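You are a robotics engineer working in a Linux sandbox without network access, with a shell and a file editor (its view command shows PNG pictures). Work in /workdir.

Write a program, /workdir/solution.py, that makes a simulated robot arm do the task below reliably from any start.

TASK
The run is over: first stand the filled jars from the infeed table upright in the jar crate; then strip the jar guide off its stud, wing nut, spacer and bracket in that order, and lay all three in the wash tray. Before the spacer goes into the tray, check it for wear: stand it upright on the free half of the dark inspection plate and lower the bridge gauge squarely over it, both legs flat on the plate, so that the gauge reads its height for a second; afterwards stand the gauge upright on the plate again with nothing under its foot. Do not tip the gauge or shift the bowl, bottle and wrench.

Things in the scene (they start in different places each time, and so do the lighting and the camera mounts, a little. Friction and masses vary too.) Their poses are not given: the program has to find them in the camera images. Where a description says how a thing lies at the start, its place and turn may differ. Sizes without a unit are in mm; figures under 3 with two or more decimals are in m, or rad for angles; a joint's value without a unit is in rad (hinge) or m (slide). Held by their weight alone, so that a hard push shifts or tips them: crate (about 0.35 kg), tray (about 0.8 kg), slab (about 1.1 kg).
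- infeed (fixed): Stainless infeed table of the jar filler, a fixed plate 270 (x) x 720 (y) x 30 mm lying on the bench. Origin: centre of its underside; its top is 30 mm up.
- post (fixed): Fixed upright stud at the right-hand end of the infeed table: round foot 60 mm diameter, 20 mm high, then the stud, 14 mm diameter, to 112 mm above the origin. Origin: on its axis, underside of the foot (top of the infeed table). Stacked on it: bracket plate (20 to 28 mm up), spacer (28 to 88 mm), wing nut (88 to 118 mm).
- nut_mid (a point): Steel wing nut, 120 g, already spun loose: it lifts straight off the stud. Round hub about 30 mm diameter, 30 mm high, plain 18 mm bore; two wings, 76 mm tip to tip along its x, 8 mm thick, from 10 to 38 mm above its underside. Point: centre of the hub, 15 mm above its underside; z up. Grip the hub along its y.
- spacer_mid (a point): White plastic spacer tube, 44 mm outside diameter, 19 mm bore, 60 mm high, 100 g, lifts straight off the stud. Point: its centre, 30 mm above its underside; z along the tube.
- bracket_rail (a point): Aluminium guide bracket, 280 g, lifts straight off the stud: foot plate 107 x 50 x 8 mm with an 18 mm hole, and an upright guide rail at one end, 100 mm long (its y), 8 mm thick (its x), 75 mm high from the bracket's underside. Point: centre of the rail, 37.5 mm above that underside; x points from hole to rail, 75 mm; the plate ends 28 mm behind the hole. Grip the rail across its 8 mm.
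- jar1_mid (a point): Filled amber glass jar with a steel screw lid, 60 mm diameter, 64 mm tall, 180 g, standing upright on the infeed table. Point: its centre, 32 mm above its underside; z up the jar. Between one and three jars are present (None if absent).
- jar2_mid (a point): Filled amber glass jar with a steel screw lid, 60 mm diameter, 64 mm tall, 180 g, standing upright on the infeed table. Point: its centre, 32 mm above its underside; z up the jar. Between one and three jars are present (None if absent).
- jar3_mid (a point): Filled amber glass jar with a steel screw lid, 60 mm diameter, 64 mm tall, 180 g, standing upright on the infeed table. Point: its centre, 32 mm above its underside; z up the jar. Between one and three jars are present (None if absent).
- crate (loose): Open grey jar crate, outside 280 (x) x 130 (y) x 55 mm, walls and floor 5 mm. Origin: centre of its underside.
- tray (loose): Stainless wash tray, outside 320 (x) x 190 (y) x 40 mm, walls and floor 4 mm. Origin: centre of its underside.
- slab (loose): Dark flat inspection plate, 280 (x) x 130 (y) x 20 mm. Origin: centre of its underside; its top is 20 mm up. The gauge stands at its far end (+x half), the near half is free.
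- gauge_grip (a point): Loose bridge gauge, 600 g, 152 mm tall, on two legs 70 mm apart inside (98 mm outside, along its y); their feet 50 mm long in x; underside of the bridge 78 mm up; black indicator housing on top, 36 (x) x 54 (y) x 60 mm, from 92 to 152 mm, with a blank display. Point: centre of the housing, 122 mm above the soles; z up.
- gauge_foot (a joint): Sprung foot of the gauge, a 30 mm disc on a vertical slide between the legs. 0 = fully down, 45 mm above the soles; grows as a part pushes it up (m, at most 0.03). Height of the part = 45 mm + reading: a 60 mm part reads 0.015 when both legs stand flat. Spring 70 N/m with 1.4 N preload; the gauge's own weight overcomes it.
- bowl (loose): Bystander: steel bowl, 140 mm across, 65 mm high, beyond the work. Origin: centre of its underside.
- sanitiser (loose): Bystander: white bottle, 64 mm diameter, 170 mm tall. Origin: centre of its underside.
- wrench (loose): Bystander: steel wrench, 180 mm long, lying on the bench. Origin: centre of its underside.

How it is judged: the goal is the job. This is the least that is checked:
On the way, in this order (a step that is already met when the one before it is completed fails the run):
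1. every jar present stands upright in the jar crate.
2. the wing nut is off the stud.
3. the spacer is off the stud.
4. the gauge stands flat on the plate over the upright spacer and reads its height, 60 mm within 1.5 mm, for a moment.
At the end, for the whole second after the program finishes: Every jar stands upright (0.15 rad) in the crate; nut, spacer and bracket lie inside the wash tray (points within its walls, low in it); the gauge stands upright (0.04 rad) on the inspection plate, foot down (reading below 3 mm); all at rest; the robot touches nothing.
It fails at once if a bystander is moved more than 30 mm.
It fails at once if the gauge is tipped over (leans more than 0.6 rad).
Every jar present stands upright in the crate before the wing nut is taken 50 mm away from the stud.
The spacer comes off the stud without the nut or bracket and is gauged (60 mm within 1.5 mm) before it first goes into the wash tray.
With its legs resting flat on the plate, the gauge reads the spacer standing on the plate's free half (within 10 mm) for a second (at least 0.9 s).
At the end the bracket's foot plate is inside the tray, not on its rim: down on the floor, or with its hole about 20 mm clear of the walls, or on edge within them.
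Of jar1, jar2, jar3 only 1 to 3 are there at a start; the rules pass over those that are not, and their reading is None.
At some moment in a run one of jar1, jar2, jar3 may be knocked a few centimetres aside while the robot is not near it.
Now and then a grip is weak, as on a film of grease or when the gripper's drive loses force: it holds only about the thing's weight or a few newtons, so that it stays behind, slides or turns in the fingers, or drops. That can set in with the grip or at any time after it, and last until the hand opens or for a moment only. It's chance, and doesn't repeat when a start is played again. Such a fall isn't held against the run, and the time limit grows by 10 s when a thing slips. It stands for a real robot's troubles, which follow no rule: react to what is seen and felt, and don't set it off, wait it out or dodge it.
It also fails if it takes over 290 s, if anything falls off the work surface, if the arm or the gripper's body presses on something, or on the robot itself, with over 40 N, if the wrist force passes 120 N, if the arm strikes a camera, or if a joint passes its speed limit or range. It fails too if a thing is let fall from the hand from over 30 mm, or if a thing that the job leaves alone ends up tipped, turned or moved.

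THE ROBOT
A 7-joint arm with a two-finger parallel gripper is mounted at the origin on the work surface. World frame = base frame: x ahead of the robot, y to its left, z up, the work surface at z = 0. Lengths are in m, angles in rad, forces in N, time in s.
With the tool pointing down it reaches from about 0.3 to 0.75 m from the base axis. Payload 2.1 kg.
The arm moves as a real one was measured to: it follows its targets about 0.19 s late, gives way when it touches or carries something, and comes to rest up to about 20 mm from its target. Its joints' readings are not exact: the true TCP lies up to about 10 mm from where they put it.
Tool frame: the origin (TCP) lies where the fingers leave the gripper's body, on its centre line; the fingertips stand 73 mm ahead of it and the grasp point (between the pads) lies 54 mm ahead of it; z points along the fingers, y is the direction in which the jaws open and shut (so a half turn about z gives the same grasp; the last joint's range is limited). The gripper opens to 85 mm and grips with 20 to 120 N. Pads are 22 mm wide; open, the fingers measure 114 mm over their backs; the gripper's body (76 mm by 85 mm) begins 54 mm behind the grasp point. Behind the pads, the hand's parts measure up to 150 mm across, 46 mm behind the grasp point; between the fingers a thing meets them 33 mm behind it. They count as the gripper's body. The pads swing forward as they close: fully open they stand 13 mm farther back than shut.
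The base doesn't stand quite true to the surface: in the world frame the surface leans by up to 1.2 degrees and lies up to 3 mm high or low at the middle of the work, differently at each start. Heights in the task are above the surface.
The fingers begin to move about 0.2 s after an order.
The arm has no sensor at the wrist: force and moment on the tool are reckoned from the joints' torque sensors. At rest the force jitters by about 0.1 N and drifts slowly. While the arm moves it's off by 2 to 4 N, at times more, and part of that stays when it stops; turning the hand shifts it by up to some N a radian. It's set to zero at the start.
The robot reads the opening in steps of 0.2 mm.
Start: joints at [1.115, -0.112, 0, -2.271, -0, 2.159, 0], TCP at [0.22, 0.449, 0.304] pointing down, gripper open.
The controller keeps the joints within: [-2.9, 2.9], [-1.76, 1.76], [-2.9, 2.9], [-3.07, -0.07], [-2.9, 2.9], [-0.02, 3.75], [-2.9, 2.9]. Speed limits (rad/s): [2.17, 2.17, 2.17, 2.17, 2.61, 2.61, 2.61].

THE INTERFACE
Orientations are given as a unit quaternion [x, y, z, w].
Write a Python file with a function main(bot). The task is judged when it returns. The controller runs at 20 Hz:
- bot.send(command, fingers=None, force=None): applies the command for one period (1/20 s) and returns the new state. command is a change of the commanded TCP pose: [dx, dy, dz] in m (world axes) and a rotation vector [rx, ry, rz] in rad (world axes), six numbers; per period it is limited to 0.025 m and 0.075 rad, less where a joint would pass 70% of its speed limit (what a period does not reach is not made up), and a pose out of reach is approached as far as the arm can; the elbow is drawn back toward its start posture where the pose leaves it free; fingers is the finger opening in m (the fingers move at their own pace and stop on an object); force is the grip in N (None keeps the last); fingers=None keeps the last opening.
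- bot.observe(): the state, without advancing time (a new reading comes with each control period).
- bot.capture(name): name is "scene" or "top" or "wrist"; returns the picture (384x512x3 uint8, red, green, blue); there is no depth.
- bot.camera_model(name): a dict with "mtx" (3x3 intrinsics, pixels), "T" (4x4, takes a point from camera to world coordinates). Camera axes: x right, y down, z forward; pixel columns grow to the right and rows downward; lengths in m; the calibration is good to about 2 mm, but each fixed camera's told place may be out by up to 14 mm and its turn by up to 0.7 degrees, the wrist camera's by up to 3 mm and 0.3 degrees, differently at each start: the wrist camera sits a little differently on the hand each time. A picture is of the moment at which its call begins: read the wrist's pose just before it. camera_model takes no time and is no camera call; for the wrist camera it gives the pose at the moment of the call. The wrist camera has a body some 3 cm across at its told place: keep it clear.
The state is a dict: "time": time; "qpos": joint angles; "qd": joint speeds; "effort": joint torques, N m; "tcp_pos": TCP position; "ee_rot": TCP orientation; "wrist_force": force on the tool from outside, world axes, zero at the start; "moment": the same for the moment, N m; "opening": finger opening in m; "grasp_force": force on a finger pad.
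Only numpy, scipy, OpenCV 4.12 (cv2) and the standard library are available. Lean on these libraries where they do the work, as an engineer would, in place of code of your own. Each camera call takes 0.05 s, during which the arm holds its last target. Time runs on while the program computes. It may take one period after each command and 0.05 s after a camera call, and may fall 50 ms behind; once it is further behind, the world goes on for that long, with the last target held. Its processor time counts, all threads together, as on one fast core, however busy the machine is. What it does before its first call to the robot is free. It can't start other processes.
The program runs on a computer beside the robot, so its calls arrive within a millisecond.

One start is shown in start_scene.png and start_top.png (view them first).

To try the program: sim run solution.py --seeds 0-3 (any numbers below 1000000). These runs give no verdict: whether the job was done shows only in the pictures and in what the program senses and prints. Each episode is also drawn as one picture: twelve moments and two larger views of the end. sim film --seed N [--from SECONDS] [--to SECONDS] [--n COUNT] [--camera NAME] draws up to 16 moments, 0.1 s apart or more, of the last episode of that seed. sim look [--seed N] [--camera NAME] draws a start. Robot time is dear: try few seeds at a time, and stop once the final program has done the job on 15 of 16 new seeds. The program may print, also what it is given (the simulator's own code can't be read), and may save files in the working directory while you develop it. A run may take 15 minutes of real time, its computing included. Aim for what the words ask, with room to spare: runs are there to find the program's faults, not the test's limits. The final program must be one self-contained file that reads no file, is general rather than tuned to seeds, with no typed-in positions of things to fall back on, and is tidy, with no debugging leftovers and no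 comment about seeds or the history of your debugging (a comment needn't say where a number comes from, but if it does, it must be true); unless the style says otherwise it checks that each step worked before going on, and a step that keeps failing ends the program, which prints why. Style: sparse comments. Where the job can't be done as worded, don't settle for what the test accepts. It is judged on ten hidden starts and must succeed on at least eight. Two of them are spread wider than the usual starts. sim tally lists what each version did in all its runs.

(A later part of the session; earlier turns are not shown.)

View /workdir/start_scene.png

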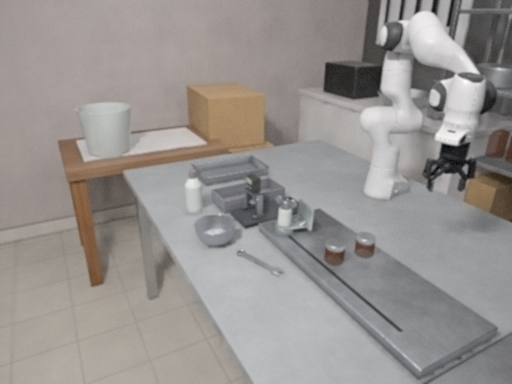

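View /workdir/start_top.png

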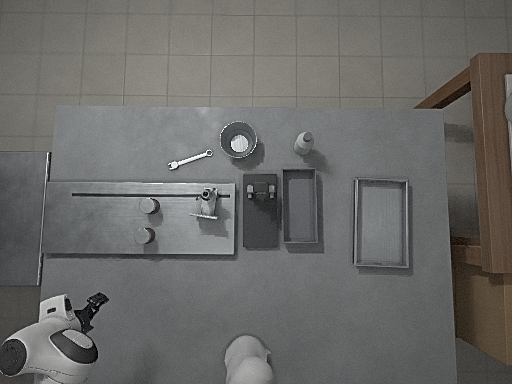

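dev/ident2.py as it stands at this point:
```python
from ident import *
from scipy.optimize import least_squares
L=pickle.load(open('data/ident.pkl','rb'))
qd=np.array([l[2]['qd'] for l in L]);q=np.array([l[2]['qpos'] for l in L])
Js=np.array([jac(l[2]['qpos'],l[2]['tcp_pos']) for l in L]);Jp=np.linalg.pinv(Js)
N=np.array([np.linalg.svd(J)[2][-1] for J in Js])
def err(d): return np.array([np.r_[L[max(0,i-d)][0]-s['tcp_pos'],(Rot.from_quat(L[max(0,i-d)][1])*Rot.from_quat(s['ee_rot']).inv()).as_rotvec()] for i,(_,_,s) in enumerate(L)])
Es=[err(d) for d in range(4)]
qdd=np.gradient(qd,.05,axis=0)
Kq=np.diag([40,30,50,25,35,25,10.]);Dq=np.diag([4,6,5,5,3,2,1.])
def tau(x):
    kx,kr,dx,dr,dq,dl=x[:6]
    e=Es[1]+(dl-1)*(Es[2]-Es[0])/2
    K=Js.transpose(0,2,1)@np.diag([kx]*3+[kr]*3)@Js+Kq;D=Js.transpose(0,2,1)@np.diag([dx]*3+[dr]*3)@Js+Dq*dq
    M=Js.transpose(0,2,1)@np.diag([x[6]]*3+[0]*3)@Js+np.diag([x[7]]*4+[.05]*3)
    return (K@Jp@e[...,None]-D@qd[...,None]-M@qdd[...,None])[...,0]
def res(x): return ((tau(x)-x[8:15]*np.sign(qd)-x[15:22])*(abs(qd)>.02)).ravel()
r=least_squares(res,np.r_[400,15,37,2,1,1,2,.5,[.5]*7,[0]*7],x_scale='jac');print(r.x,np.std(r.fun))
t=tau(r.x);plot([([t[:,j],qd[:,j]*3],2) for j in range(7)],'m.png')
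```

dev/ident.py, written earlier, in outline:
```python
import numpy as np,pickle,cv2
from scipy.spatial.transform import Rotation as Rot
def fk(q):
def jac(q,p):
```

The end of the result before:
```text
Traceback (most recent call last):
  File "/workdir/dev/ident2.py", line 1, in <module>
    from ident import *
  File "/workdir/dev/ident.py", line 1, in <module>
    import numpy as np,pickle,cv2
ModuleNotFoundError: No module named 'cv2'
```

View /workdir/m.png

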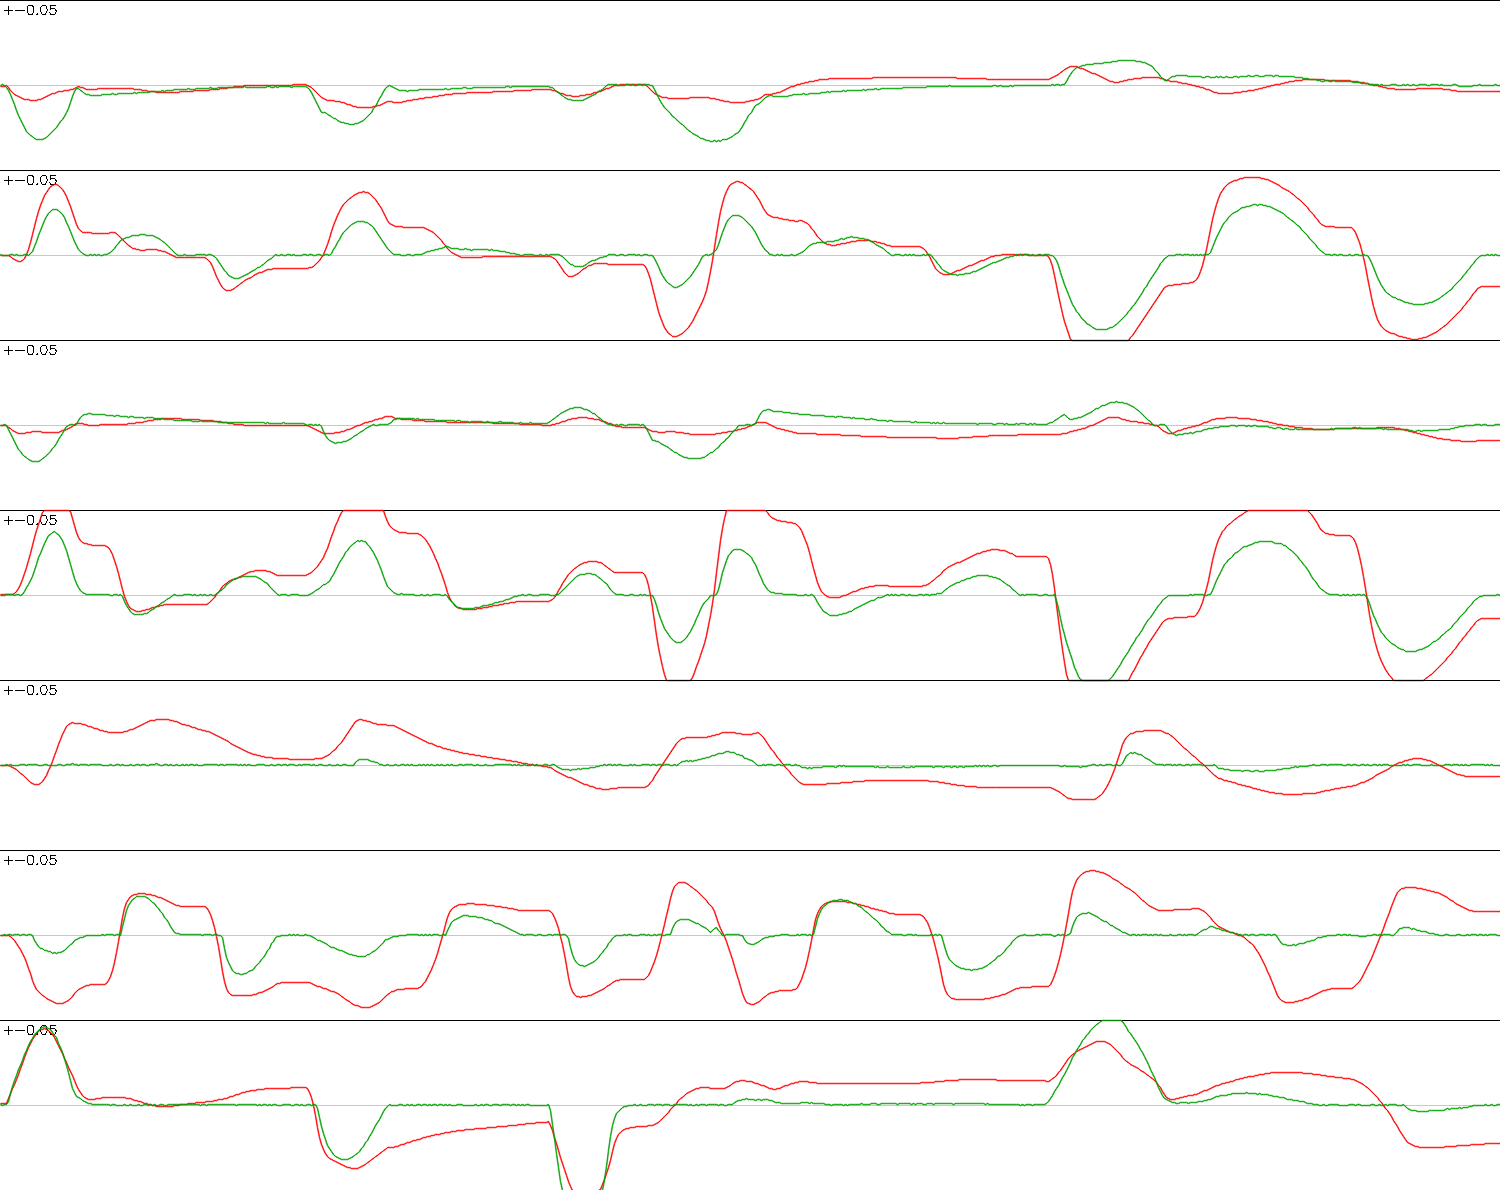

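```bash
cd /workdir; python3 dev/ident2.py
```

```text
[20.1884 -1.4371 -4.0907 -0.2038  0.5778  3.624   0.1385 -0.3135 -0.0114  0.2331 -0.0306  0.3718  0.3974  0.4613  0.0805 -0.0389 -0.0721 -0.1274  0.2033  0.0517 -0.1804 -0.0142] 0.11941455848158018
```

```bash
cd /workdir; sed -i '/^r=least/,$d' dev/ident2.py; cat >> dev/ident2.py <<'E'
if __name__=='__main__':
  for kx in (750,400):
    f=lambda y:np.r_[kx,15,37,2,y]
    r=least_squares(lambda y:res(f(y)),np.r_[1,1,2,.5,[.5]*7,[0]*7],x_scale='jac');print(kx,r.x,np.std(r.fun))
  t=tau(f(r.x));plot([([t[:,j],qd[:,j]*3],2) for j in range(7)],'m.png')
E
python3 dev/ident2.py
```

View /workdir/m.png

```text
750 [ 0.7286  2.3882  1.6301  0.3909 -0.013   1.4013 -0.0043  1.7781  0.6923  0.3403  0.2059 -0.4562 -1.7335 -0.6445  1.5151  0.1027  0.2266 -0.0722] 0.5140098735862103
400 [ 1.092   1.5186  2.5341  0.4766 -0.1076  0.7531 -0.0326  0.8831  0.7397  0.6268  0.3535 -0.3411 -0.964  -0.4867  0.8667  0.1581  0.0464 -0.0821] 0.2642861563843653
```

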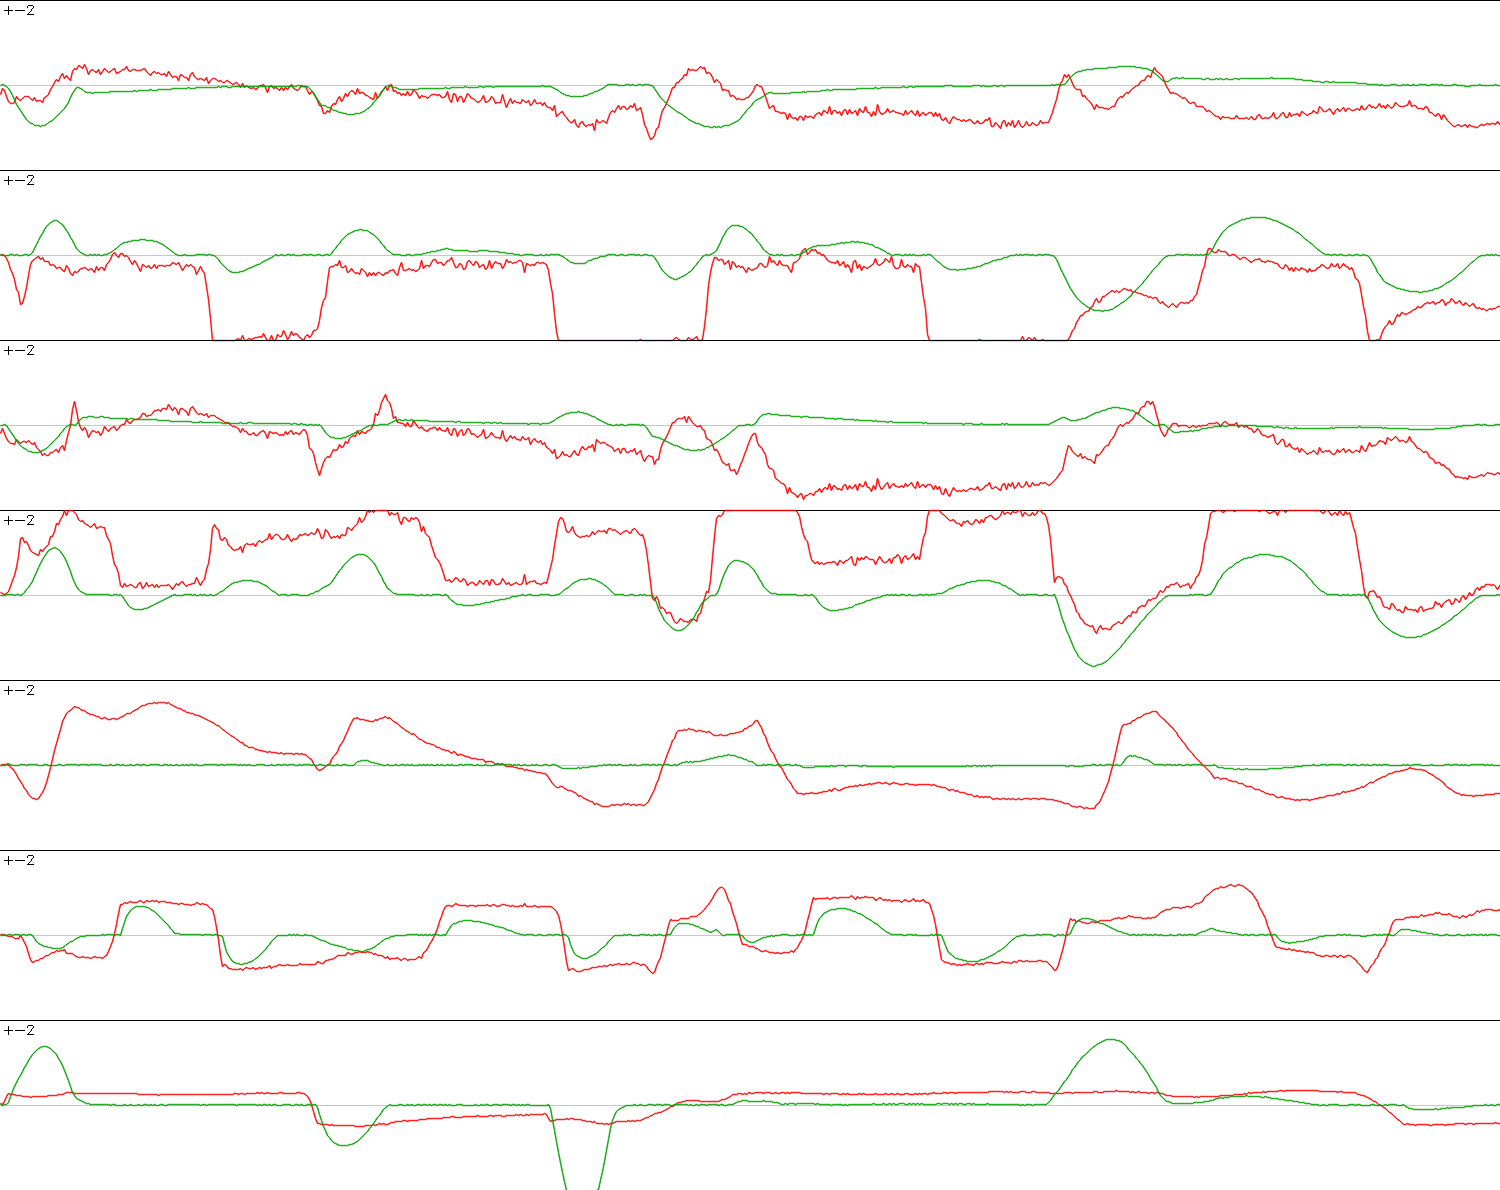

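```bash
cd /workdir; cat > dev/sur.py <<'E'
from ident import *
from multiprocessing import Pool
def down(yaw): return Rot.from_euler('z',yaw)*Rot.from_euler('x',np.pi)
KX=np.diag([400.]*3+[15]*3);DX=np.diag([37.]*3+[2]*3);KQ=np.diag([40,30,50,25,35,25,10.]);DQ=np.diag([4,6,5,5,3,2,1.])
FR=np.array([.5,.9,.5,.8,.75,.7,.35])
def pose(q): F=fk(q)[-1];return F[:3,3]+.2078*F[:3,2],Rot.from_matrix(F[:3,:3])
def diff(a,b): return np.r_[a[0]-b[0],(a[1]*b[1].inv()).as_rotvec()]
class Bot:
    def __init__(s,fs,ms): s.q0=np.array([1.115,-.112,0,-2.271,0,2.159,0]);s.q=s.q0.copy();s.qd=np.zeros(7);s.c=[s.q0.copy()]*4;s.fr=FR*fs;s.ms=ms
    def send(s,c):
        q=s.c[-1];p,r=pose(q);t=(p+c[:3],Rot.from_rotvec(c[3:])*r);q=q+.02*(s.q0-q)
        for i in range(2): a=pose(q);q=q+np.linalg.pinv(jac(q,a[0]))@diff(t,a)
        s.c=s.c[1:]+[q];J=jac(s.q,pose(s.q)[0]);K=J.T@KX@J+KQ;D=J.T@DX@J+DQ*1.1;M=(J[:3].T@J[:3]*2.5+np.diag([.5]*4+[.1]*3))*s.ms
        h=.01;A=M+h*D+h*h*K
        for k in range(5):
            u=.5+(k+1)/5;i=int(u);qc=s.c[i]+(u-i)*(s.c[i+1]-s.c[i])
            b=M@s.qd+h*K@(qc-s.q);v=s.qd.copy()
            for it in range(8):
                for j in range(7):
                    x=b[j]-A[j]@v+A[j,j]*v[j];v[j]=np.sign(x)*max(0,abs(x)-h*s.fr[j])/A[j,j]
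            s.qd=v;s.q=s.q+h*v
def run(g,fs,ms):
    kp,ki,ff,ev,ee,lag,kd=g;lag=int(lag)
    b=Bot(fs,ms);H=[pose(b.q)]*6;I=np.zeros(6);off=np.zeros(6);E=[];W=[];pe=np.zeros(6)
    for p,y,v in [((.5,.3,.33),0,.3),((.5,.3,.2),0,.12),((.5,.3,.33),0,.12),((.65,.1,.3),0,.3),((.645,.103,.3),0,.1),((.645,.103,.2),0,.1),((.645,.103,.3),0,.1),((.5,-.45,.25),0,.3),((.5,-.45,.1),0,.1)]:
        p0,r0=H[-1]; d=(down(y)*r0.inv()).as_rotvec(); p=np.array(p)
        N=int(20*max(1.6*np.linalg.norm(p-p0)/v,1.6*np.linalg.norm(d)/1.0,0.6))
        for i in range(1,N+14):
            u=min(1,i/N);u=u**3*(10-15*u+6*u*u); H=H[1:]+[(p0+u*(p-p0),Rot.from_rotvec(u*d)*r0)]
            a=pose(b.q);J=jac(b.q,a[0]);Jp=np.linalg.pinv(J);e=diff(H[-1-lag],a)
            v1=diff(H[-1],H[-2]);v0=diff(H[-2],H[-3]);qd=Jp@(v1+v0)*10;qdd=Jp@(v1-v0)*400
            tau=(J.T@DX@J+DQ*1.1)@qd+(J[:3].T@J[:3]*2.5+np.diag([.5]*4+[.1]*3))@qdd+ff*FR*np.tanh(Jp@v1*20/ev+Jp@e/ee)
            I+=ki*e
            new=J@np.linalg.solve(J.T@KX@J+KQ,tau)+kp*e+I+kd*(e-pe);pe=e
            b.send(v0+new-off);off=new;E.append(e);W.append(1 if v<.2 or i>N else .3)
    E=np.array(E);return E,np.sqrt(np.mean(np.sum((E*[1,1,1,.15,.15,.05])**2,1)*np.array(W)**2))*1e3
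def ev(g): return g,[round(run(g,*c)[1],2) for c in ((1,1),(.7,1.4),(1.3,.8))]
if __name__=='__main__':
    rng=np.random.default_rng(0)
    G=[[rng.choice(x) for x in ([0,.3,.6,1],[.02,.05,.1],[.7,.9,1.],[.01,.03],[.002,.005,.01],[3,4],[0,1,2])] for i in range(72)]
    for g,r in sorted(Pool(4).map(ev,G),key=lambda x:sum(x[1]))[:14]: print(np.array(g),np.array(r))
E
time OMP_NUM_THREADS=1 python3 dev/sur.py
```

```text
[1.    0.1   0.7   0.01  0.002 4.    0.   ] [1.   0.97 1.25]
[1.    0.1   1.    0.01  0.002 4.    0.   ] [1.02 1.57 1.03]
[1.    0.1   0.9   0.03  0.005 4.    0.   ] [1.13 1.22 1.28]
[0.6   0.1   1.    0.01  0.002 4.    0.   ] [1.14 1.41 1.2 ]
[1.   0.1  0.7  0.01 0.01 4.   0.  ] [1.23 1.03 1.59]
[1.    0.02  0.9   0.01  0.005 4.    1.   ] [1.17 1.29 1.4 ]
[0.6   0.1   1.    0.01  0.002 3.    2.   ] [1.17 1.18 1.56]
[1.    0.05  0.9   0.01  0.005 3.    2.   ] [1.22 1.06 1.65]
[1.   0.1  0.9  0.03 0.01 4.   1.  ] [1.24 1.21 1.51]
[1.    0.05  0.9   0.01  0.002 3.    0.   ] [1.16 1.26 1.56]
[1.    0.02  0.7   0.03  0.005 4.    0.   ] [1.26 1.17 1.62]
[1.   0.1  1.   0.03 0.01 4.   0.  ] [1.29 1.3  1.47]
[1.   0.02 0.7  0.01 0.01 4.   2.  ] [1.31 1.08 1.73]
[1.    0.1   0.7   0.01  0.002 3.    2.   ] [1.33 1.04 1.79]

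real	0m49.676s
user	2m54.460s
sys	0m0.181s
```

```bash
cd /workdir; mkdir -p src; cat > src/a_arm.py <<'E'
"""Crate the jars, strip the jar guide, gauge the spacer and lay the parts in the wash tray."""
import cv2
import numpy as np
from scipy import ndimage, optimize
from scipy.spatial.transform import Rotation as Rot

cv2.setNumThreads(1)
UP = np.array([0.0, 0.0, 1.0])


class Failure(Exception):
    """A step cannot be completed."""


class Slip(Exception):
    """The thing in the hand stayed behind, slid or fell."""


def wrap(angle, period=2 * np.pi):
    return (angle + period / 2) % period - period / 2


def turn(yaw):
    c, s = np.cos(yaw), np.sin(yaw)
    return np.array([[c, -s, 0], [s, c, 0], [0, 0, 1]])


def to_world(pose, points):
    """Poses of things are (x, y, z, yaw)."""
    return np.asarray(points) @ turn(pose[3]).T + pose[:3]


def to_local(pose, points):
    return (np.asarray(points)[..., :3] - pose[:3]) @ turn(pose[3])


def apart(a, b):
    return np.linalg.norm(np.asarray(a)[..., :2] - np.asarray(b)[..., :2], axis=-1)


def down(yaw):
    return Rot.from_euler("xz", [np.pi, yaw])


# ---------------------------------------------------------------- arm

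DT = 0.05
LINKS = [(0, .333, 0), (0, 0, -1), (0, .316, 1), (.0825, 0, 1), (-.0825, .384, -1), (0, 0, 1), (.088, 0, 1)]
TOOL_STIFFNESS, JOINT_STIFFNESS = np.diag([400] * 3 + [15] * 3), np.diag([40, 30, 50, 25, 35, 25, 10])
TOOL_DAMPING, JOINT_DAMPING = np.diag([37] * 3 + [2] * 3), np.diag([4.4, 6.6, 5.5, 5.5, 3.3, 2.2, 1.1])
TOOL_MASS, JOINT_MASS = np.diag([2.5] * 3 + [0] * 3), np.diag([.5] * 4 + [.05] * 3)
FRICTION = np.array([.3, .7, .3, .65, .6, .55, .28])


def jacobian(q, tcp):
    frame, columns = np.eye(4), []
    for (a, d, sa), c, s in zip(LINKS, np.cos(q), np.sin(q)):
        ca = 1 - abs(sa)
        frame = frame @ [[c, -s, 0, a], [s * ca, c * ca, -sa, -d * sa], [s * sa, c * sa, ca, d * ca], [0, 0, 0, 1]]
        columns.append(frame[:3, 2:].T)
    axes, origins = np.transpose(columns, (1, 0, 2))
    return np.c_[np.cross(axes, tcp - origins), axes].T


def twist(a, b):
    return np.r_[a[0] - b[0], (a[1] * b[1].inv()).as_rotvec()]


class Arm:
    """Follows a reference path LAG periods late, making up for friction, damping and sag."""
    LAG = 4

    def __init__(self, bot):
        self.bot = bot
        self.read(bot.observe())
        self.path = [(self.pos, self.rot)] * (self.LAG + 1)
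        self.offset, self.integral, self.error = np.zeros((3, 6))
        self.fingers = self.grip = self.watch = None

    def read(self, state):
        self.state = state
        self.pos, self.rot = np.array(state["tcp_pos"]), Rot.from_quat(state["ee_rot"])
        self.force, self.opening = np.array(state["wrist_force"]), state["opening"]

    def step(self, pos=None, rot=None):
        last = self.path[-1]
        self.path = path = self.path[1:] + [(last[0] if pos is None else pos, last[1] if rot is None else rot)]
        jac = jacobian(self.state["qpos"], self.pos)
        inverse = np.linalg.pinv(jac)
        error = twist(path[0], (self.pos, self.rot))
        ahead, now = twist(path[-1], path[-2]), twist(path[-2], path[-3])
        torque = ((jac.T @ TOOL_DAMPING @ jac + JOINT_DAMPING) @ inverse @ (ahead + now) / (2 * DT)
                  + (jac.T @ TOOL_MASS @ jac + JOINT_MASS) @ inverse @ (ahead - now) / DT ** 2
                  + FRICTION * np.tanh(inverse @ (ahead / DT / .01 + error / .004)))
        self.integral += .08 * np.clip(error, [-.01] * 3 + [-.05] * 3, [.01] * 3 + [.05] * 3)
        offset = (jac @ np.linalg.solve(jac.T @ TOOL_STIFFNESS @ jac + JOINT_STIFFNESS, torque)
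                  + .8 * error + self.integral + (error - self.error))
        command = now + offset - self.offset
        command /= max(1, np.linalg.norm(command[:3]) / .0249, np.linalg.norm(command[3:]) / .0749)
        self.offset, self.error = self.offset + command - now, error
        self.read(self.bot.send(command, fingers=self.fingers, force=self.grip))
        if self.watch:
            self.watch()

    def wait(self, seconds):
        for _ in range(round(seconds / DT)):
            self.step()

    def settle(self, within=.0015):
        for i in range(30):
            error = twist(self.path[-1], (self.pos, self.rot))
            if (i >= self.LAG and np.linalg.norm(error[:3]) < within and np.linalg.norm(error[3:]) < 7 * within
                    and np.abs(self.state["qd"])[[1, 3, 4, 5, 6]].max() < 25 * within):
                break
            self.step()

    def move(self, pos, rot=None, speed=.35, within=.0015, until=None):
        """Straight line with smooth ends; returns True if `until` cut it short."""
        start, start_rot = self.path[-1]
        delta = twist((np.asarray(pos), start_rot if rot is None else rot), self.path[-1])
        length, angle = np.linalg.norm(delta[:3]), np.linalg.norm(delta[3:])
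        cruise = max(length / speed, angle / 1.1, np.sqrt(length / 1.5), DT)
        rate = np.convolve(np.ones(round(cruise / DT)), np.hanning(11 if speed > .06 else 5)[1:-1])
        for u in np.r_[np.cumsum(rate) / rate.sum(), [1] * (self.LAG if until else 0)]:
            self.step(start + u * delta[:3], Rot.from_rotvec(u * delta[3:]) * start_rot)
            if until and until():
                return True
        if within:
            self.settle(within)
        return False

E
cat > src/b_vision.py <<'E'

# ---------------------------------------------------------------- vision

# Where the open hand shows in the wrist picture.
HAND_OUTLINE = np.array([(0, 300), (50, 290), (80, 255), (115, 238), (156, 238), (158, 305), (138, 340), (345, 340),
                         (326, 300), (326, 238), (375, 238), (405, 265), (440, 298), (512, 298), (512, 384), (0, 384)])


def sample(image, pixels):
    """Bilinear lookup, zero outside the picture."""
    grid = np.ascontiguousarray(pixels, np.float32).reshape(-1, *pixels.shape[-2:])
    return cv2.remap(image, grid, None, cv2.INTER_LINEAR).reshape(pixels.shape[:-1] + image.shape[2:])


def edge_field(image, valid, floor):
    """Edge strength (0 to 1) times (cos, sin) of twice the edge's direction."""
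    smooth = cv2.GaussianBlur(np.sqrt(image + 4), (0, 0), .7)
    gx, gy = cv2.Scharr(smooth, -1, 1, 0) / 32, cv2.Scharr(smooth, -1, 0, 1) / 32
    xx, yy, xy = (cv2.transform(p, np.full((1, 3), 1 / 3)) for p in (gx * gx, gy * gy, gx * gy))
    scale = valid / (cv2.dilate(xx + yy, np.ones((3, 3))) + floor ** 2)
    field = np.dstack([(yy - xx) * scale, -2 * xy * scale])
    return field - .7 * cv2.blur(field, (25, 25)) * valid[..., None]


class View:
    def __init__(self, name, image, mtx, pose):
        self.name, self.image, self.mtx, self.pose = name, image.astype(np.float32), np.array(mtx), np.array(pose)
        self.eye = self.pose[:3, 3]
        self.matrix = self.mtx @ np.linalg.inv(self.pose)[:3]
        self.valid = np.pad(np.ones(np.subtract(image.shape[:2], 4), np.float32), 2)
        if name == "wrist":
            cv2.fillPoly(self.valid, [HAND_OUTLINE], 0)
        field = edge_field(self.image, self.valid, .1)
        self.sharp = np.dstack([field, self.valid])
        self.soft = np.dstack([1.5 * cv2.GaussianBlur(field, (0, 0), 1.5), self.valid])

    def project(self, points):
        points = np.asarray(points, np.float32)
        return cv2.perspectiveTransform(points.reshape(-1, 1, 3), self.matrix).reshape(*points.shape[:-1], 2)

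    def ground(self, pixels, z):
        rays = np.c_[pixels, np.ones(len(pixels))] @ np.linalg.inv(self.matrix[:, :3]).T
        return self.eye + rays * (z - self.eye[2]) / rays[:, 2:]

    def colour(self, points):
        return sample(self.image, self.project(points))

    def support(self, points, tangents, shifts, soft=False):
        """How well the picture's edges agree with the given ones, for each shift of them."""
        middle = points + shifts.mean(0)
        along = self.project(middle + .002 * tangents) - self.project(middle)
        angle = 2 * np.arctan2(along[:, 1], along[:, 0])
        pixels = self.project(points.astype(np.float32) + shifts.astype(np.float32)[:, None])
        found = sample(self.soft if soft else self.sharp, pixels)
        return ((found[..., 0] @ np.cos(angle) + found[..., 1] @ np.sin(angle))
                / np.maximum(found[..., 2].sum(1), .8 * len(points)))


class Box:
    """An axis-aligned block, in mm."""

    def __init__(self, size_x, size_y, z0, z1, x=0, y=0):
        self.centre = np.array([x, y, (z0 + z1) / 2]) / 1000
        self.half = np.array([size_x, size_y, z1 - z0]) / 2000

    def edges(self, eye, pitch):
        for axis in range(3):
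            for a, b in ((1, 1), (1, -1), (-1, 1), (-1, -1)):
                yield line(*(self.centre + self.half * np.roll([end, a, b], axis) for end in (-1, 1)), pitch)

    def span(self, points, rays):
        a, b = ((self.centre + side * (self.half - 2e-4) - points) / rays for side in (-1, 1))
        return np.minimum(a, b).max(1), np.maximum(a, b).min(1)


class Cylinder(Box):
    """An upright cylinder, in mm, with further (diameter, z) circles drawn on it."""

    def __init__(self, diameter, z0, z1, circles=(), x=0):
        super().__init__(diameter, diameter, z0, z1, x)
        self.circles = np.array([(diameter, z0), (diameter, z1), *circles]) / [2000, 1000]

    def edges(self, eye, pitch):
        for radius, z in self.circles:
            angle = np.linspace(0, 2 * np.pi, max(16, int(2 * np.pi * radius / pitch)), endpoint=False)
            radial = np.c_[np.cos(angle), np.sin(angle), 0 * angle]
            yield radius * radial + [self.centre[0], 0, z], radial @ turn(np.pi / 2)
        side = np.cross(eye - self.centre, UP) + 1e-9
        side *= self.half[0] / np.linalg.norm(side)
        for middle in (self.centre + side, self.centre - side):
            yield line(middle - self.half * UP, middle + self.half * UP, pitch)

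    def span(self, points, rays):
        near, far = super().span(points, rays)
        p, d = (points - self.centre)[:, :2], rays[:, :2]
        a, b, c = (d * d).sum(1), (p * d).sum(1), (p * p).sum(1) - (self.half[0] - 2e-4) ** 2
        root = np.sqrt(np.maximum(b * b - a * c, 0))
        return np.maximum(near, (-b - root) / a), np.minimum(far, (root - b) / a)


def line(a, b, pitch):
    length = np.linalg.norm(b - a)
    n = round(length / pitch)
    return a + np.outer((np.arange(n) + .5) / max(n, 1), b - a), np.tile((b - a) / length, (n, 1))


class Shape:
    """Solids that are matched against the edges in pictures; `rest` lays them down another way."""

    def __init__(self, solids, pitch=.003, rest=Rot.identity(), shift=(0, 0, 0)):
        self.solids, self.pitch, self.rest, self.shift = solids, pitch, rest.as_matrix(), np.array(shift) / 1000

    def edges(self, pose, view):
        rot, origin = turn(pose[3]) @ self.rest, to_world(pose, self.shift)
        eye = (view.eye - origin) @ rot
        points, tangents = map(np.vstack, zip(*(e for s in self.solids for e in s.edges(eye, self.pitch))))
        rays = eye - points + 1e-9
        # Edges seen end-on are thinned out, hidden ones dropped.
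        across = np.linalg.norm(np.cross(rays, tangents), axis=1) / np.linalg.norm(rays, axis=1)
        seen = across > np.arange(len(points)) * .618 % .9
        for solid in self.solids:
            near, far = solid.span(points, rays)
            seen &= (far <= near) | (far < 0)
        return points[seen] @ rot.T + origin, tangents[seen] @ rot.T

    def refine(self, views, pose, free):
        """Local fit of the pose's `free` entries; returns (score, pose)."""
        outlines = [self.edges(pose, view) for view in views]
        pixel = np.linalg.norm(views[0].eye - pose[:3]) / views[0].mtx[0, 0]
        basis = pixel * np.diag([1, 1, 2, 1 / apart(outlines[0][0], pose).max()])[list(free)]

        def cost(x, soft):
            change = x @ basis
            rot = turn(change[3]).T
            return -np.mean([view.support((p - pose[:3]) @ rot + pose[:3], t @ rot, change[None, :3], soft)
                             for view, (p, t) in zip(views, outlines)])

        x = np.zeros(len(basis))
        for soft, size in ((True, 2), (False, 1)):
            simplex = x + size * np.vstack([0 * x, np.eye(len(x))])
            x = optimize.minimize(cost, x, (soft,), "Nelder-Mead",
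                                  options=dict(initial_simplex=simplex, xatol=.15 * size, fatol=1, maxfev=120)).x
        return -cost(x, False), pose + x @ basis

    def fit(self, views, guess, reach, swing=0, rise=0, tries=3):
        """Search `reach` sideways, `swing` in yaw and `rise` in height about a guess; returns (score, pose)."""
        stride = 2.5 * np.linalg.norm(views[0].eye - guess[:3]) / views[0].mtx[0, 0]
        size = apart(self.edges(guess, views[0])[0], guess).max()
        yaws, *axes = (np.linspace(-r, r, 2 * round(r / s) + 1) if r > s / 2 else np.zeros(1) for r, s in
                       ((swing, 1.5 * stride / size), (reach, stride), (reach, stride), (rise, 3 * stride)))
        shifts = np.stack(np.meshgrid(*axes, indexing="ij"), -1)
        scores = np.array([sum(v.support(*self.edges(guess + [0, 0, 0, yaw], v), shifts.reshape(-1, 3), True)
                               for v in views).reshape(shifts.shape[:3]) for yaw in yaws])
        free = [0, 1] + [2] * bool(rise) + [3] * bool(swing)
        return max((self.refine(views, guess + np.r_[shifts[tuple(i[1:])], yaws[i[0]]], free)
                    for i in peaks(scores, 3, tries)), key=lambda found: found[0])


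def peaks(scores, size, count):
    index = np.argwhere(scores == ndimage.maximum_filter(scores, size))
    return index[np.argsort(-scores[tuple(index.T)])[:count]]


def open_box(size_x, size_y, height, wall):
    return Shape([Box(size_x, wall, wall, height, y=side * (size_y - wall) / 2) for side in (-1, 1)]
                 + [Box(wall, size_y, wall, height, x=side * (size_x - wall) / 2) for side in (-1, 1)], .011)


INFEED = Shape([Box(270, 720, 0, 30)], .012)
SLAB = Shape([Box(280, 130, 0, 20)], .008)
CRATE = open_box(280, 130, 55, 5)
TRAY = open_box(320, 190, 40, 4)
JAR = Shape([Cylinder(60, 0, 64)])


def rectangles(view, size_x, size_y, z, count):
    """The best places for a level rectangle at height z anywhere in front of the robot."""
    cell = .004
    plane = np.stack(np.meshgrid(np.arange(.1, 1, cell), np.arange(-.9, .9, cell), [z], indexing="ij"), -1)[:, :, 0]
    field = cv2.GaussianBlur(edge_field(view.colour(plane), np.ones(plane.shape[:2], np.float32), .15), (0, 0), .8)
    corners = np.array([(1, 1, 0), (1, -1, 0), (-1, -1, 0), (-1, 1, 0)]) * [size_x, size_y, 0] / (2 * cell)
    yaws, scores = np.arange(-.6, .6, .012 / max(size_x, size_y)), []
    for yaw in yaws:
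        ends = np.round(corners @ turn(yaw).T)[:, 1::-1].astype(int)
        ends += ends.max(0)
        kernel = np.zeros(ends.max(0)[::-1] + 1, np.float32)
        for i in range(4):
            cv2.line(kernel, ends[i - 1].tolist(), ends[i].tolist(), (-1) ** (i + 1))
        scores.append(cv2.filter2D(field[..., 0] * np.float32(np.cos(2 * yaw))
                                   - field[..., 1] * np.float32(np.sin(2 * yaw)), -1, kernel, borderType=0))
    return [np.r_[plane[i, j, :2], 0, yaws[k]] for k, i, j in peaks(np.array(scores), (9, 7, 7), count)]

E
cat > dev/lib.py <<'E'
import glob,pickle,time,sys
exec(''.join(open(f).read() for f in sorted(glob.glob('/workdir/src/*.py'))))
np.set_printoptions(precision=3,suppress=True,linewidth=200)
def mk(v): return View(v['name'],np.mean([v['img']]+v.get('more',[]),0),v['K'],v['T'])
def draw(view,items,z=2):
    im=cv2.resize(view.image[:,:,::-1].astype(np.uint8),None,fx=z,fy=z,interpolation=cv2.INTER_CUBIC)
    for (sh,p),c in zip(items,[(0,0,255),(0,255,0),(255,80,0),(0,255,255),(255,0,255),(255,255,0)]*9):
        for u in view.project(sh.edges(p,view)[0]): cv2.circle(im,tuple(np.round(((u+.5)*z-.5)*8).astype(int).tolist()),5,c,-1,cv2.LINE_AA,3)
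    return im
def grid(ims,n,f='/workdir/m.png'):
    ims=list(ims);ims+=[ims[0]*0]*(-len(ims)%n); cv2.imwrite(f,np.vstack([np.hstack(ims[i:i+n]) for i in range(0,len(ims),n)]))
E
cat > dev/t1.py <<'E'
from lib import *
for s in range(20):
    V=[mk(v) for v in pickle.load(open(f'data/top{s}.pkl','rb'))];t=time.time();print('seed',s)
    for n,sh,a in (('in',INFEED,(.27,.72,.03,2)),('tr',TRAY,(.316,.186,.04,3)),('sl',SLAB,(.28,.13,.02,3)),('cr',CRATE,(.275,.125,.055,4))):
        o=[sh.refine(V[:1],p,(0,1,3)) for p in rectangles(V[0],*a)]
        g=np.stack(np.meshgrid(np.linspace(-.11,0,8),np.linspace(-.04,.04,6),[.02]),-1).reshape(-1,3)
        print(' ',n,*['%.2f %s %d|'%(c,np.round(p[[0,1,3]],2),np.median(V[0].colour(to_world(p,g)))) for c,p in o])
print(time.time()-t)
E
python3 dev/t1.py
```

```text
seed 0
  in 0.54 [0.43 0.37 0.09] 240| 0.49 [0.44 0.35 0.09] 223|
  tr 0.34 [ 0.48 -0.49 -0.02] 136| 0.34 [ 0.48 -0.49 -0.01] 136| 0.30 [ 0.66 -0.11  0.03] 61|
  sl 0.64 [ 0.65 -0.08  0.03] 62| 0.60 [ 0.65 -0.23 -0.  ] 95| 0.49 [ 0.65 -0.27 -0.02] 94|
  cr 0.36 [ 0.64 -0.08  0.04] 62| 0.22 [ 0.65 -0.27 -0.02] 94| 0.35 [ 0.64 -0.23  0.  ] 96| 0.24 [ 0.47 -0.49 -0.04] 135|
seed 1
  in 0.57 [0.5  0.46 0.  ] 137| 0.57 [ 0.5   0.46 -0.  ] 137|
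  tr 0.36 [ 0.53 -0.45  0.  ] 122| 0.38 [ 0.52 -0.45  0.01] 121| 0.29 [ 0.55 -0.48  0.  ] 125|
  sl 0.60 [ 0.48 -0.12  0.03] 96| 0.56 [ 0.49 -0.25  0.02] 61| 0.60 [ 0.48 -0.12  0.03] 96|
  cr 0.34 [ 0.48 -0.12  0.03] 96| 0.27 [ 0.49 -0.25 -0.01] 60| 0.34 [ 0.48 -0.12  0.03] 96| 0.18 [ 0.47 -0.78  0.01] 56|
seed 2
  in 0.62 [0.49 0.36 0.01] 187| 0.56 [0.49 0.35 0.01] 185|
  tr 0.39 [ 0.48 -0.49  0.01] 114| 0.31 [ 0.52 -0.12  0.02] 80| 0.24 [ 0.48 -0.53  0.  ] 110|
  sl 0.72 [ 0.52 -0.15  0.01] 86| 0.52 [ 0.52 -0.06  0.01] 86| 0.45 [ 0.58 -0.31  0.05] 55|
  cr 0.47 [ 0.52 -0.15  0.01] 88| 0.28 [ 0.58 -0.3   0.04] 55| 0.25 [ 0.52 -0.07  0.03] 85| 0.25 [ 0.52 -0.07  0.03] 85|
seed 3
  in 0.59 [0.51 0.35 0.04] 126| 0.42 [0.51 0.4  0.04] 124|
  tr 0.31 [ 0.44 -0.48 -0.05] 98| 0.31 [ 0.44 -0.48 -0.05] 97| 0.29 [ 0.45 -0.32 -0.06] 85|
  sl 0.58 [ 0.46 -0.14  0.02] 62| 0.43 [ 0.44 -0.49 -0.04] 96| 0.47 [ 0.47 -0.3  -0.03] 87|
  cr 0.31 [ 0.47 -0.29 -0.03] 86| 0.36 [ 0.46 -0.14  0.02] 62| 0.23 [ 0.44 -0.32 -0.04] 86| 0.25 [ 0.44 -0.29 -0.03] 85|
seed 4
  in 0.49 [ 0.51  0.43 -0.01] 99| 0.29 [ 0.79  0.39 -0.02] 98|
  tr 0.39 [ 0.51 -0.48 -0.04] 131| 0.39 [ 0.51 -0.48 -0.04] 131| 0.33 [ 0.47 -0.03 -0.  ] 104|
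  sl 0.68 [ 0.44 -0.2   0.01] 79| 0.58 [ 0.45 -0.06  0.  ] 109| 0.51 [ 0.49 -0.06 -0.  ] 109|
  cr 0.40 [ 0.44 -0.2   0.01] 79| 0.37 [ 0.45 -0.06 -0.  ] 110| 0.37 [ 0.45 -0.06  0.  ] 110| 0.28 [ 0.51  0.12 -0.01] 109|
seed 5
  in 0.49 [ 0.52  0.43 -0.  ] 246| 0.43 [ 0.52  0.41 -0.  ] 246|
  tr 0.36 [ 0.5  -0.39 -0.  ] 146| 0.36 [ 0.5  -0.42 -0.01] 144| 0.25 [ 0.45 -0.08 -0.03] 64|
  sl 0.54 [ 0.44 -0.05 -0.04] 64| 0.46 [ 0.42 -0.19 -0.03] 96| 0.49 [ 0.43 -0.24 -0.02] 94|
  cr 0.37 [ 0.44 -0.05 -0.03] 65| 0.38 [ 0.42 -0.19 -0.03] 96| 0.26 [ 0.42 -0.23  0.01] 95| 0.23 [ 0.49 -0.38 -0.03] 147|
seed 6
  in 0.55 [ 0.52  0.34 -0.12] 115| 0.32 [0.79 0.39 0.01] 109|
  tr 0.36 [ 0.44 -0.49  0.06] 152| 0.36 [ 0.44 -0.49  0.06] 152| 0.23 [ 0.46 -0.67  0.02] 129|
  sl 0.50 [ 0.55 -0.28 -0.01] 85| 0.41 [ 0.55 -0.14  0.04] 101| 0.37 [ 0.6  -0.14  0.04] 102|
  cr 0.34 [ 0.55 -0.27  0.  ] 84| 0.29 [ 0.56 -0.14  0.05] 101| 0.25 [ 0.49  0.05 -0.12] 134| 0.24 [ 0.59 -0.14  0.06] 102|
seed 7
  in 0.55 [0.51 0.44 0.01] 105| 0.41 [0.51 0.39 0.  ] 106|
  tr 0.36 [ 0.55 -0.41  0.03] 114| 0.33 [ 0.51 -0.43  0.02] 113| 0.35 [ 0.55 -0.41  0.04] 113|
  sl 0.51 [ 0.52 -0.04 -0.04] 62| 0.55 [ 0.49 -0.23 -0.03] 91| 0.55 [ 0.49 -0.23 -0.03] 91|
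  cr 0.32 [ 0.49 -0.22 -0.03] 90| 0.27 [ 0.52 -0.04 -0.03] 62| 0.27 [ 0.44 -0.22 -0.02] 88| 0.32 [ 0.49 -0.22 -0.03] 91|
seed 8
  in 0.52 [ 0.5   0.43 -0.  ] 128| 0.34 [ 0.5  0.5 -0. ] 135|
  tr 0.28 [ 0.64 -0.35 -0.04] 164| 0.34 [ 0.62 -0.37  0.  ] 170| 0.33 [ 0.62 -0.37  0.  ] 169|
  sl 0.46 [ 0.6  -0.02 -0.  ] 67| 0.60 [ 0.6  -0.17 -0.05] 116| 0.54 [ 0.63 -0.18 -0.05] 115|
  cr 0.35 [ 0.6  -0.17 -0.05] 114| 0.29 [ 0.62 -0.17 -0.07] 114| 0.33 [ 0.59 -0.02 -0.  ] 67| 0.25 [ 0.6  -0.15 -0.02] 113|
seed 9
  in 0.45 [0.53 0.39 0.11] 229| 0.29 [0.54 0.32 0.11] 199|
  tr 0.35 [ 0.49 -0.47  0.03] 137| 0.26 [ 0.5  -0.49  0.04] 136| 0.30 [ 0.61 -0.13  0.04] 62|
  sl 0.68 [ 0.63 -0.1   0.04] 61| 0.52 [ 0.6  -0.29  0.03] 100| 0.43 [ 0.61 -0.33  0.01] 92|
  cr 0.31 [ 0.6  -0.28  0.03] 96| 0.40 [ 0.63 -0.1   0.04] 61| 0.23 [ 0.6  -0.32  0.02] 93| 0.21 [ 0.48 -0.46  0.02] 137|
seed 10
  in 0.53 [ 0.53  0.34 -0.16] 115| 0.36 [ 0.52  0.29 -0.16] 104|
  tr 0.38 [ 0.47 -0.5  -0.01] 114| 0.38 [ 0.47 -0.5  -0.01] 114| 0.38 [ 0.47 -0.5  -0.01] 114|
  sl 0.52 [ 0.42 -0.15  0.01] 85| 0.43 [ 0.42 -0.28  0.  ] 57| 0.35 [ 0.46 -0.69 -0.  ] 108|
  cr 0.39 [ 0.42 -0.14  0.  ] 87| 0.29 [ 0.43 -0.28 -0.02] 57| 0.39 [ 0.42 -0.14  0.  ] 87| 0.26 [ 0.51 -0.68 -0.01] 108|
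seed 11
  in 0.50 [0.48 0.42 0.  ] 102| 0.34 [ 0.48  0.28 -0.01] 118|
  tr 0.38 [ 0.47 -0.49  0.03] 162| 0.41 [ 0.44 -0.49  0.03] 169| 0.32 [ 0.47 -0.3   0.02] 110|
  sl 0.60 [ 0.46 -0.3   0.04] 110| 0.62 [ 0.46 -0.14 -0.04] 71| 0.57 [ 0.49 -0.3   0.04] 109|
  cr 0.41 [ 0.46 -0.29  0.05] 110| 0.36 [ 0.46 -0.14 -0.03] 71| 0.34 [ 0.49 -0.29  0.05] 109| 0.34 [ 0.49 -0.29  0.05] 109|
seed 12
  in 0.41 [ 0.51  0.45 -0.01] 105| 0.33 [ 0.5   0.4  -0.03] 99|
  tr 0.31 [ 0.5  -0.42 -0.01] 211| 0.32 [ 0.5  -0.42 -0.  ] 210| 0.32 [ 0.5  -0.42 -0.01] 210|
  sl 0.48 [ 0.45 -0.17  0.06] 60| 0.43 [ 0.47 -0.03 -0.04] 74| 0.50 [ 0.46  0.02 -0.02] 72|
  cr 0.31 [ 0.45 -0.17  0.06] 60| 0.38 [ 0.47 -0.03 -0.04] 79| 0.31 [ 0.47  0.02 -0.04] 72| 0.11 [0.28 0.81 0.04] 62|
seed 13
  in 0.66 [ 0.53  0.45 -0.  ] 245| 0.59 [ 0.53  0.42 -0.  ] 244|
  tr 0.35 [ 0.55 -0.46  0.02] 122| 0.35 [ 0.55 -0.46  0.02] 122| 0.27 [ 0.5  -0.1   0.04] 58|
  sl 0.60 [ 0.48 -0.08  0.04] 59| 0.51 [ 0.48 -0.27 -0.05] 83| 0.48 [ 0.48 -0.23 -0.04] 83|
  cr 0.34 [ 0.48 -0.08  0.04] 59| 0.34 [ 0.48 -0.23 -0.04] 83| 0.28 [ 0.48 -0.26 -0.04] 83| 0.26 [ 0.53  0.13 -0.01] 163|
seed 14
  in 0.46 [0.51 0.43 0.01] 102| 0.36 [0.51 0.4  0.01] 98|
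  tr 0.32 [ 0.49 -0.46  0.02] 117| 0.32 [ 0.49 -0.47  0.02] 117| 0.32 [ 0.49 -0.46  0.02] 117|
  sl 0.58 [ 0.49 -0.03  0.05] 93| 0.51 [ 0.51 -0.19  0.05] 60| 0.50 [ 0.45 -0.03  0.05] 90|
  cr 0.38 [ 0.49 -0.03  0.04] 93| 0.28 [ 0.46 -0.03  0.06] 90| 0.33 [ 0.51 -0.18  0.04] 59| 0.25 [ 0.46 -0.01  0.07] 91|
seed 15
  in 0.55 [0.51 0.44 0.  ] 112| 0.49 [0.51 0.41 0.  ] 114|
  tr 0.36 [ 0.45 -0.42 -0.02] 164| 0.36 [ 0.45 -0.42 -0.02] 164| 0.29 [ 0.54 -0.05 -0.01] 69|
  sl 0.60 [ 0.57 -0.2  -0.02] 103| 0.57 [ 0.59 -0.23 -0.02] 106| 0.51 [ 0.53 -0.02 -0.04] 68|
  cr 0.37 [ 0.59 -0.23 -0.03] 105| 0.32 [ 0.53 -0.03 -0.04] 68| 0.32 [ 0.57 -0.2  -0.  ] 102| 0.28 [ 0.59 -0.2  -0.  ] 105|
seed 16
  in 0.43 [0.5  0.41 0.01] 87| 0.36 [0.5  0.34 0.01] 89|
  tr 0.42 [ 0.43 -0.49 -0.06] 247| 0.22 [ 0.43 -0.68 -0.  ] 141| 0.22 [ 0.43 -0.68 -0.01] 141|
  sl 0.55 [ 0.59 -0.08  0.01] 58| 0.68 [ 0.59 -0.23  0.03] 102| 0.55 [ 0.59 -0.08  0.01] 58|
  cr 0.38 [ 0.58 -0.23  0.02] 102| 0.37 [ 0.58 -0.08  0.02] 59| 0.37 [ 0.58 -0.08  0.02] 59| 0.25 [ 0.58 -0.21  0.02] 100|
seed 17
  in 0.53 [0.5  0.42 0.  ] 242| 0.42 [0.5 0.4 0. ] 239|
  tr 0.33 [ 0.54 -0.4  -0.05] 116| 0.33 [ 0.55 -0.43 -0.05] 111| 0.33 [ 0.54 -0.4  -0.05] 116|
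  sl 0.52 [ 0.52 -0.03 -0.02] 96| 0.50 [ 0.47 -0.18 -0.01] 66| 0.47 [ 0.52 -0.01 -0.01] 94|
  cr 0.37 [ 0.52 -0.03 -0.03] 96| 0.31 [ 0.48 -0.18 -0.01] 66| 0.23 [0.78 0.7  0.02] 116| 0.23 [ 0.53 -0.06 -0.01] 94|
seed 18
  in 0.46 [ 0.51  0.44 -0.  ] 108| 0.31 [ 0.51  0.31 -0.  ] 129|
  tr 0.32 [ 0.52 -0.47  0.01] 131| 0.30 [ 0.55 -0.48 -0.01] 133| 0.32 [ 0.52 -0.47  0.02] 131|
  sl 0.61 [ 0.45 -0.12 -0.04] 70| 0.45 [ 0.45 -0.26  0.02] 130| 0.38 [ 0.49 -0.26  0.01] 129|
  cr 0.31 [ 0.45 -0.11 -0.04] 69| 0.29 [ 0.45 -0.26  0.01] 130| 0.28 [ 0.49 -0.26  0.  ] 130| 0.31 [ 0.45 -0.26  0.03] 129|
seed 19
  in 0.39 [0.51 0.45 0.01] 103| 0.30 [ 0.82 -0.38 -0.  ] 122|
  tr 0.37 [ 0.5  -0.37 -0.01] 239| 0.37 [ 0.5  -0.37 -0.01] 239| 0.19 [ 0.79 -0.64 -0.  ] 126|
  sl 0.50 [ 0.58 -0.04  0.05] 90| 0.57 [ 0.58 -0.    0.03] 91| 0.49 [ 0.58 -0.17  0.04] 71|
  cr 0.33 [ 0.57 -0.01  0.03] 90| 0.39 [ 0.57 -0.04  0.04] 89| 0.30 [ 0.57 -0.17  0.04] 72| 0.21 [ 0.49 -0.37  0.  ] 239|
1.7382051944732666
```

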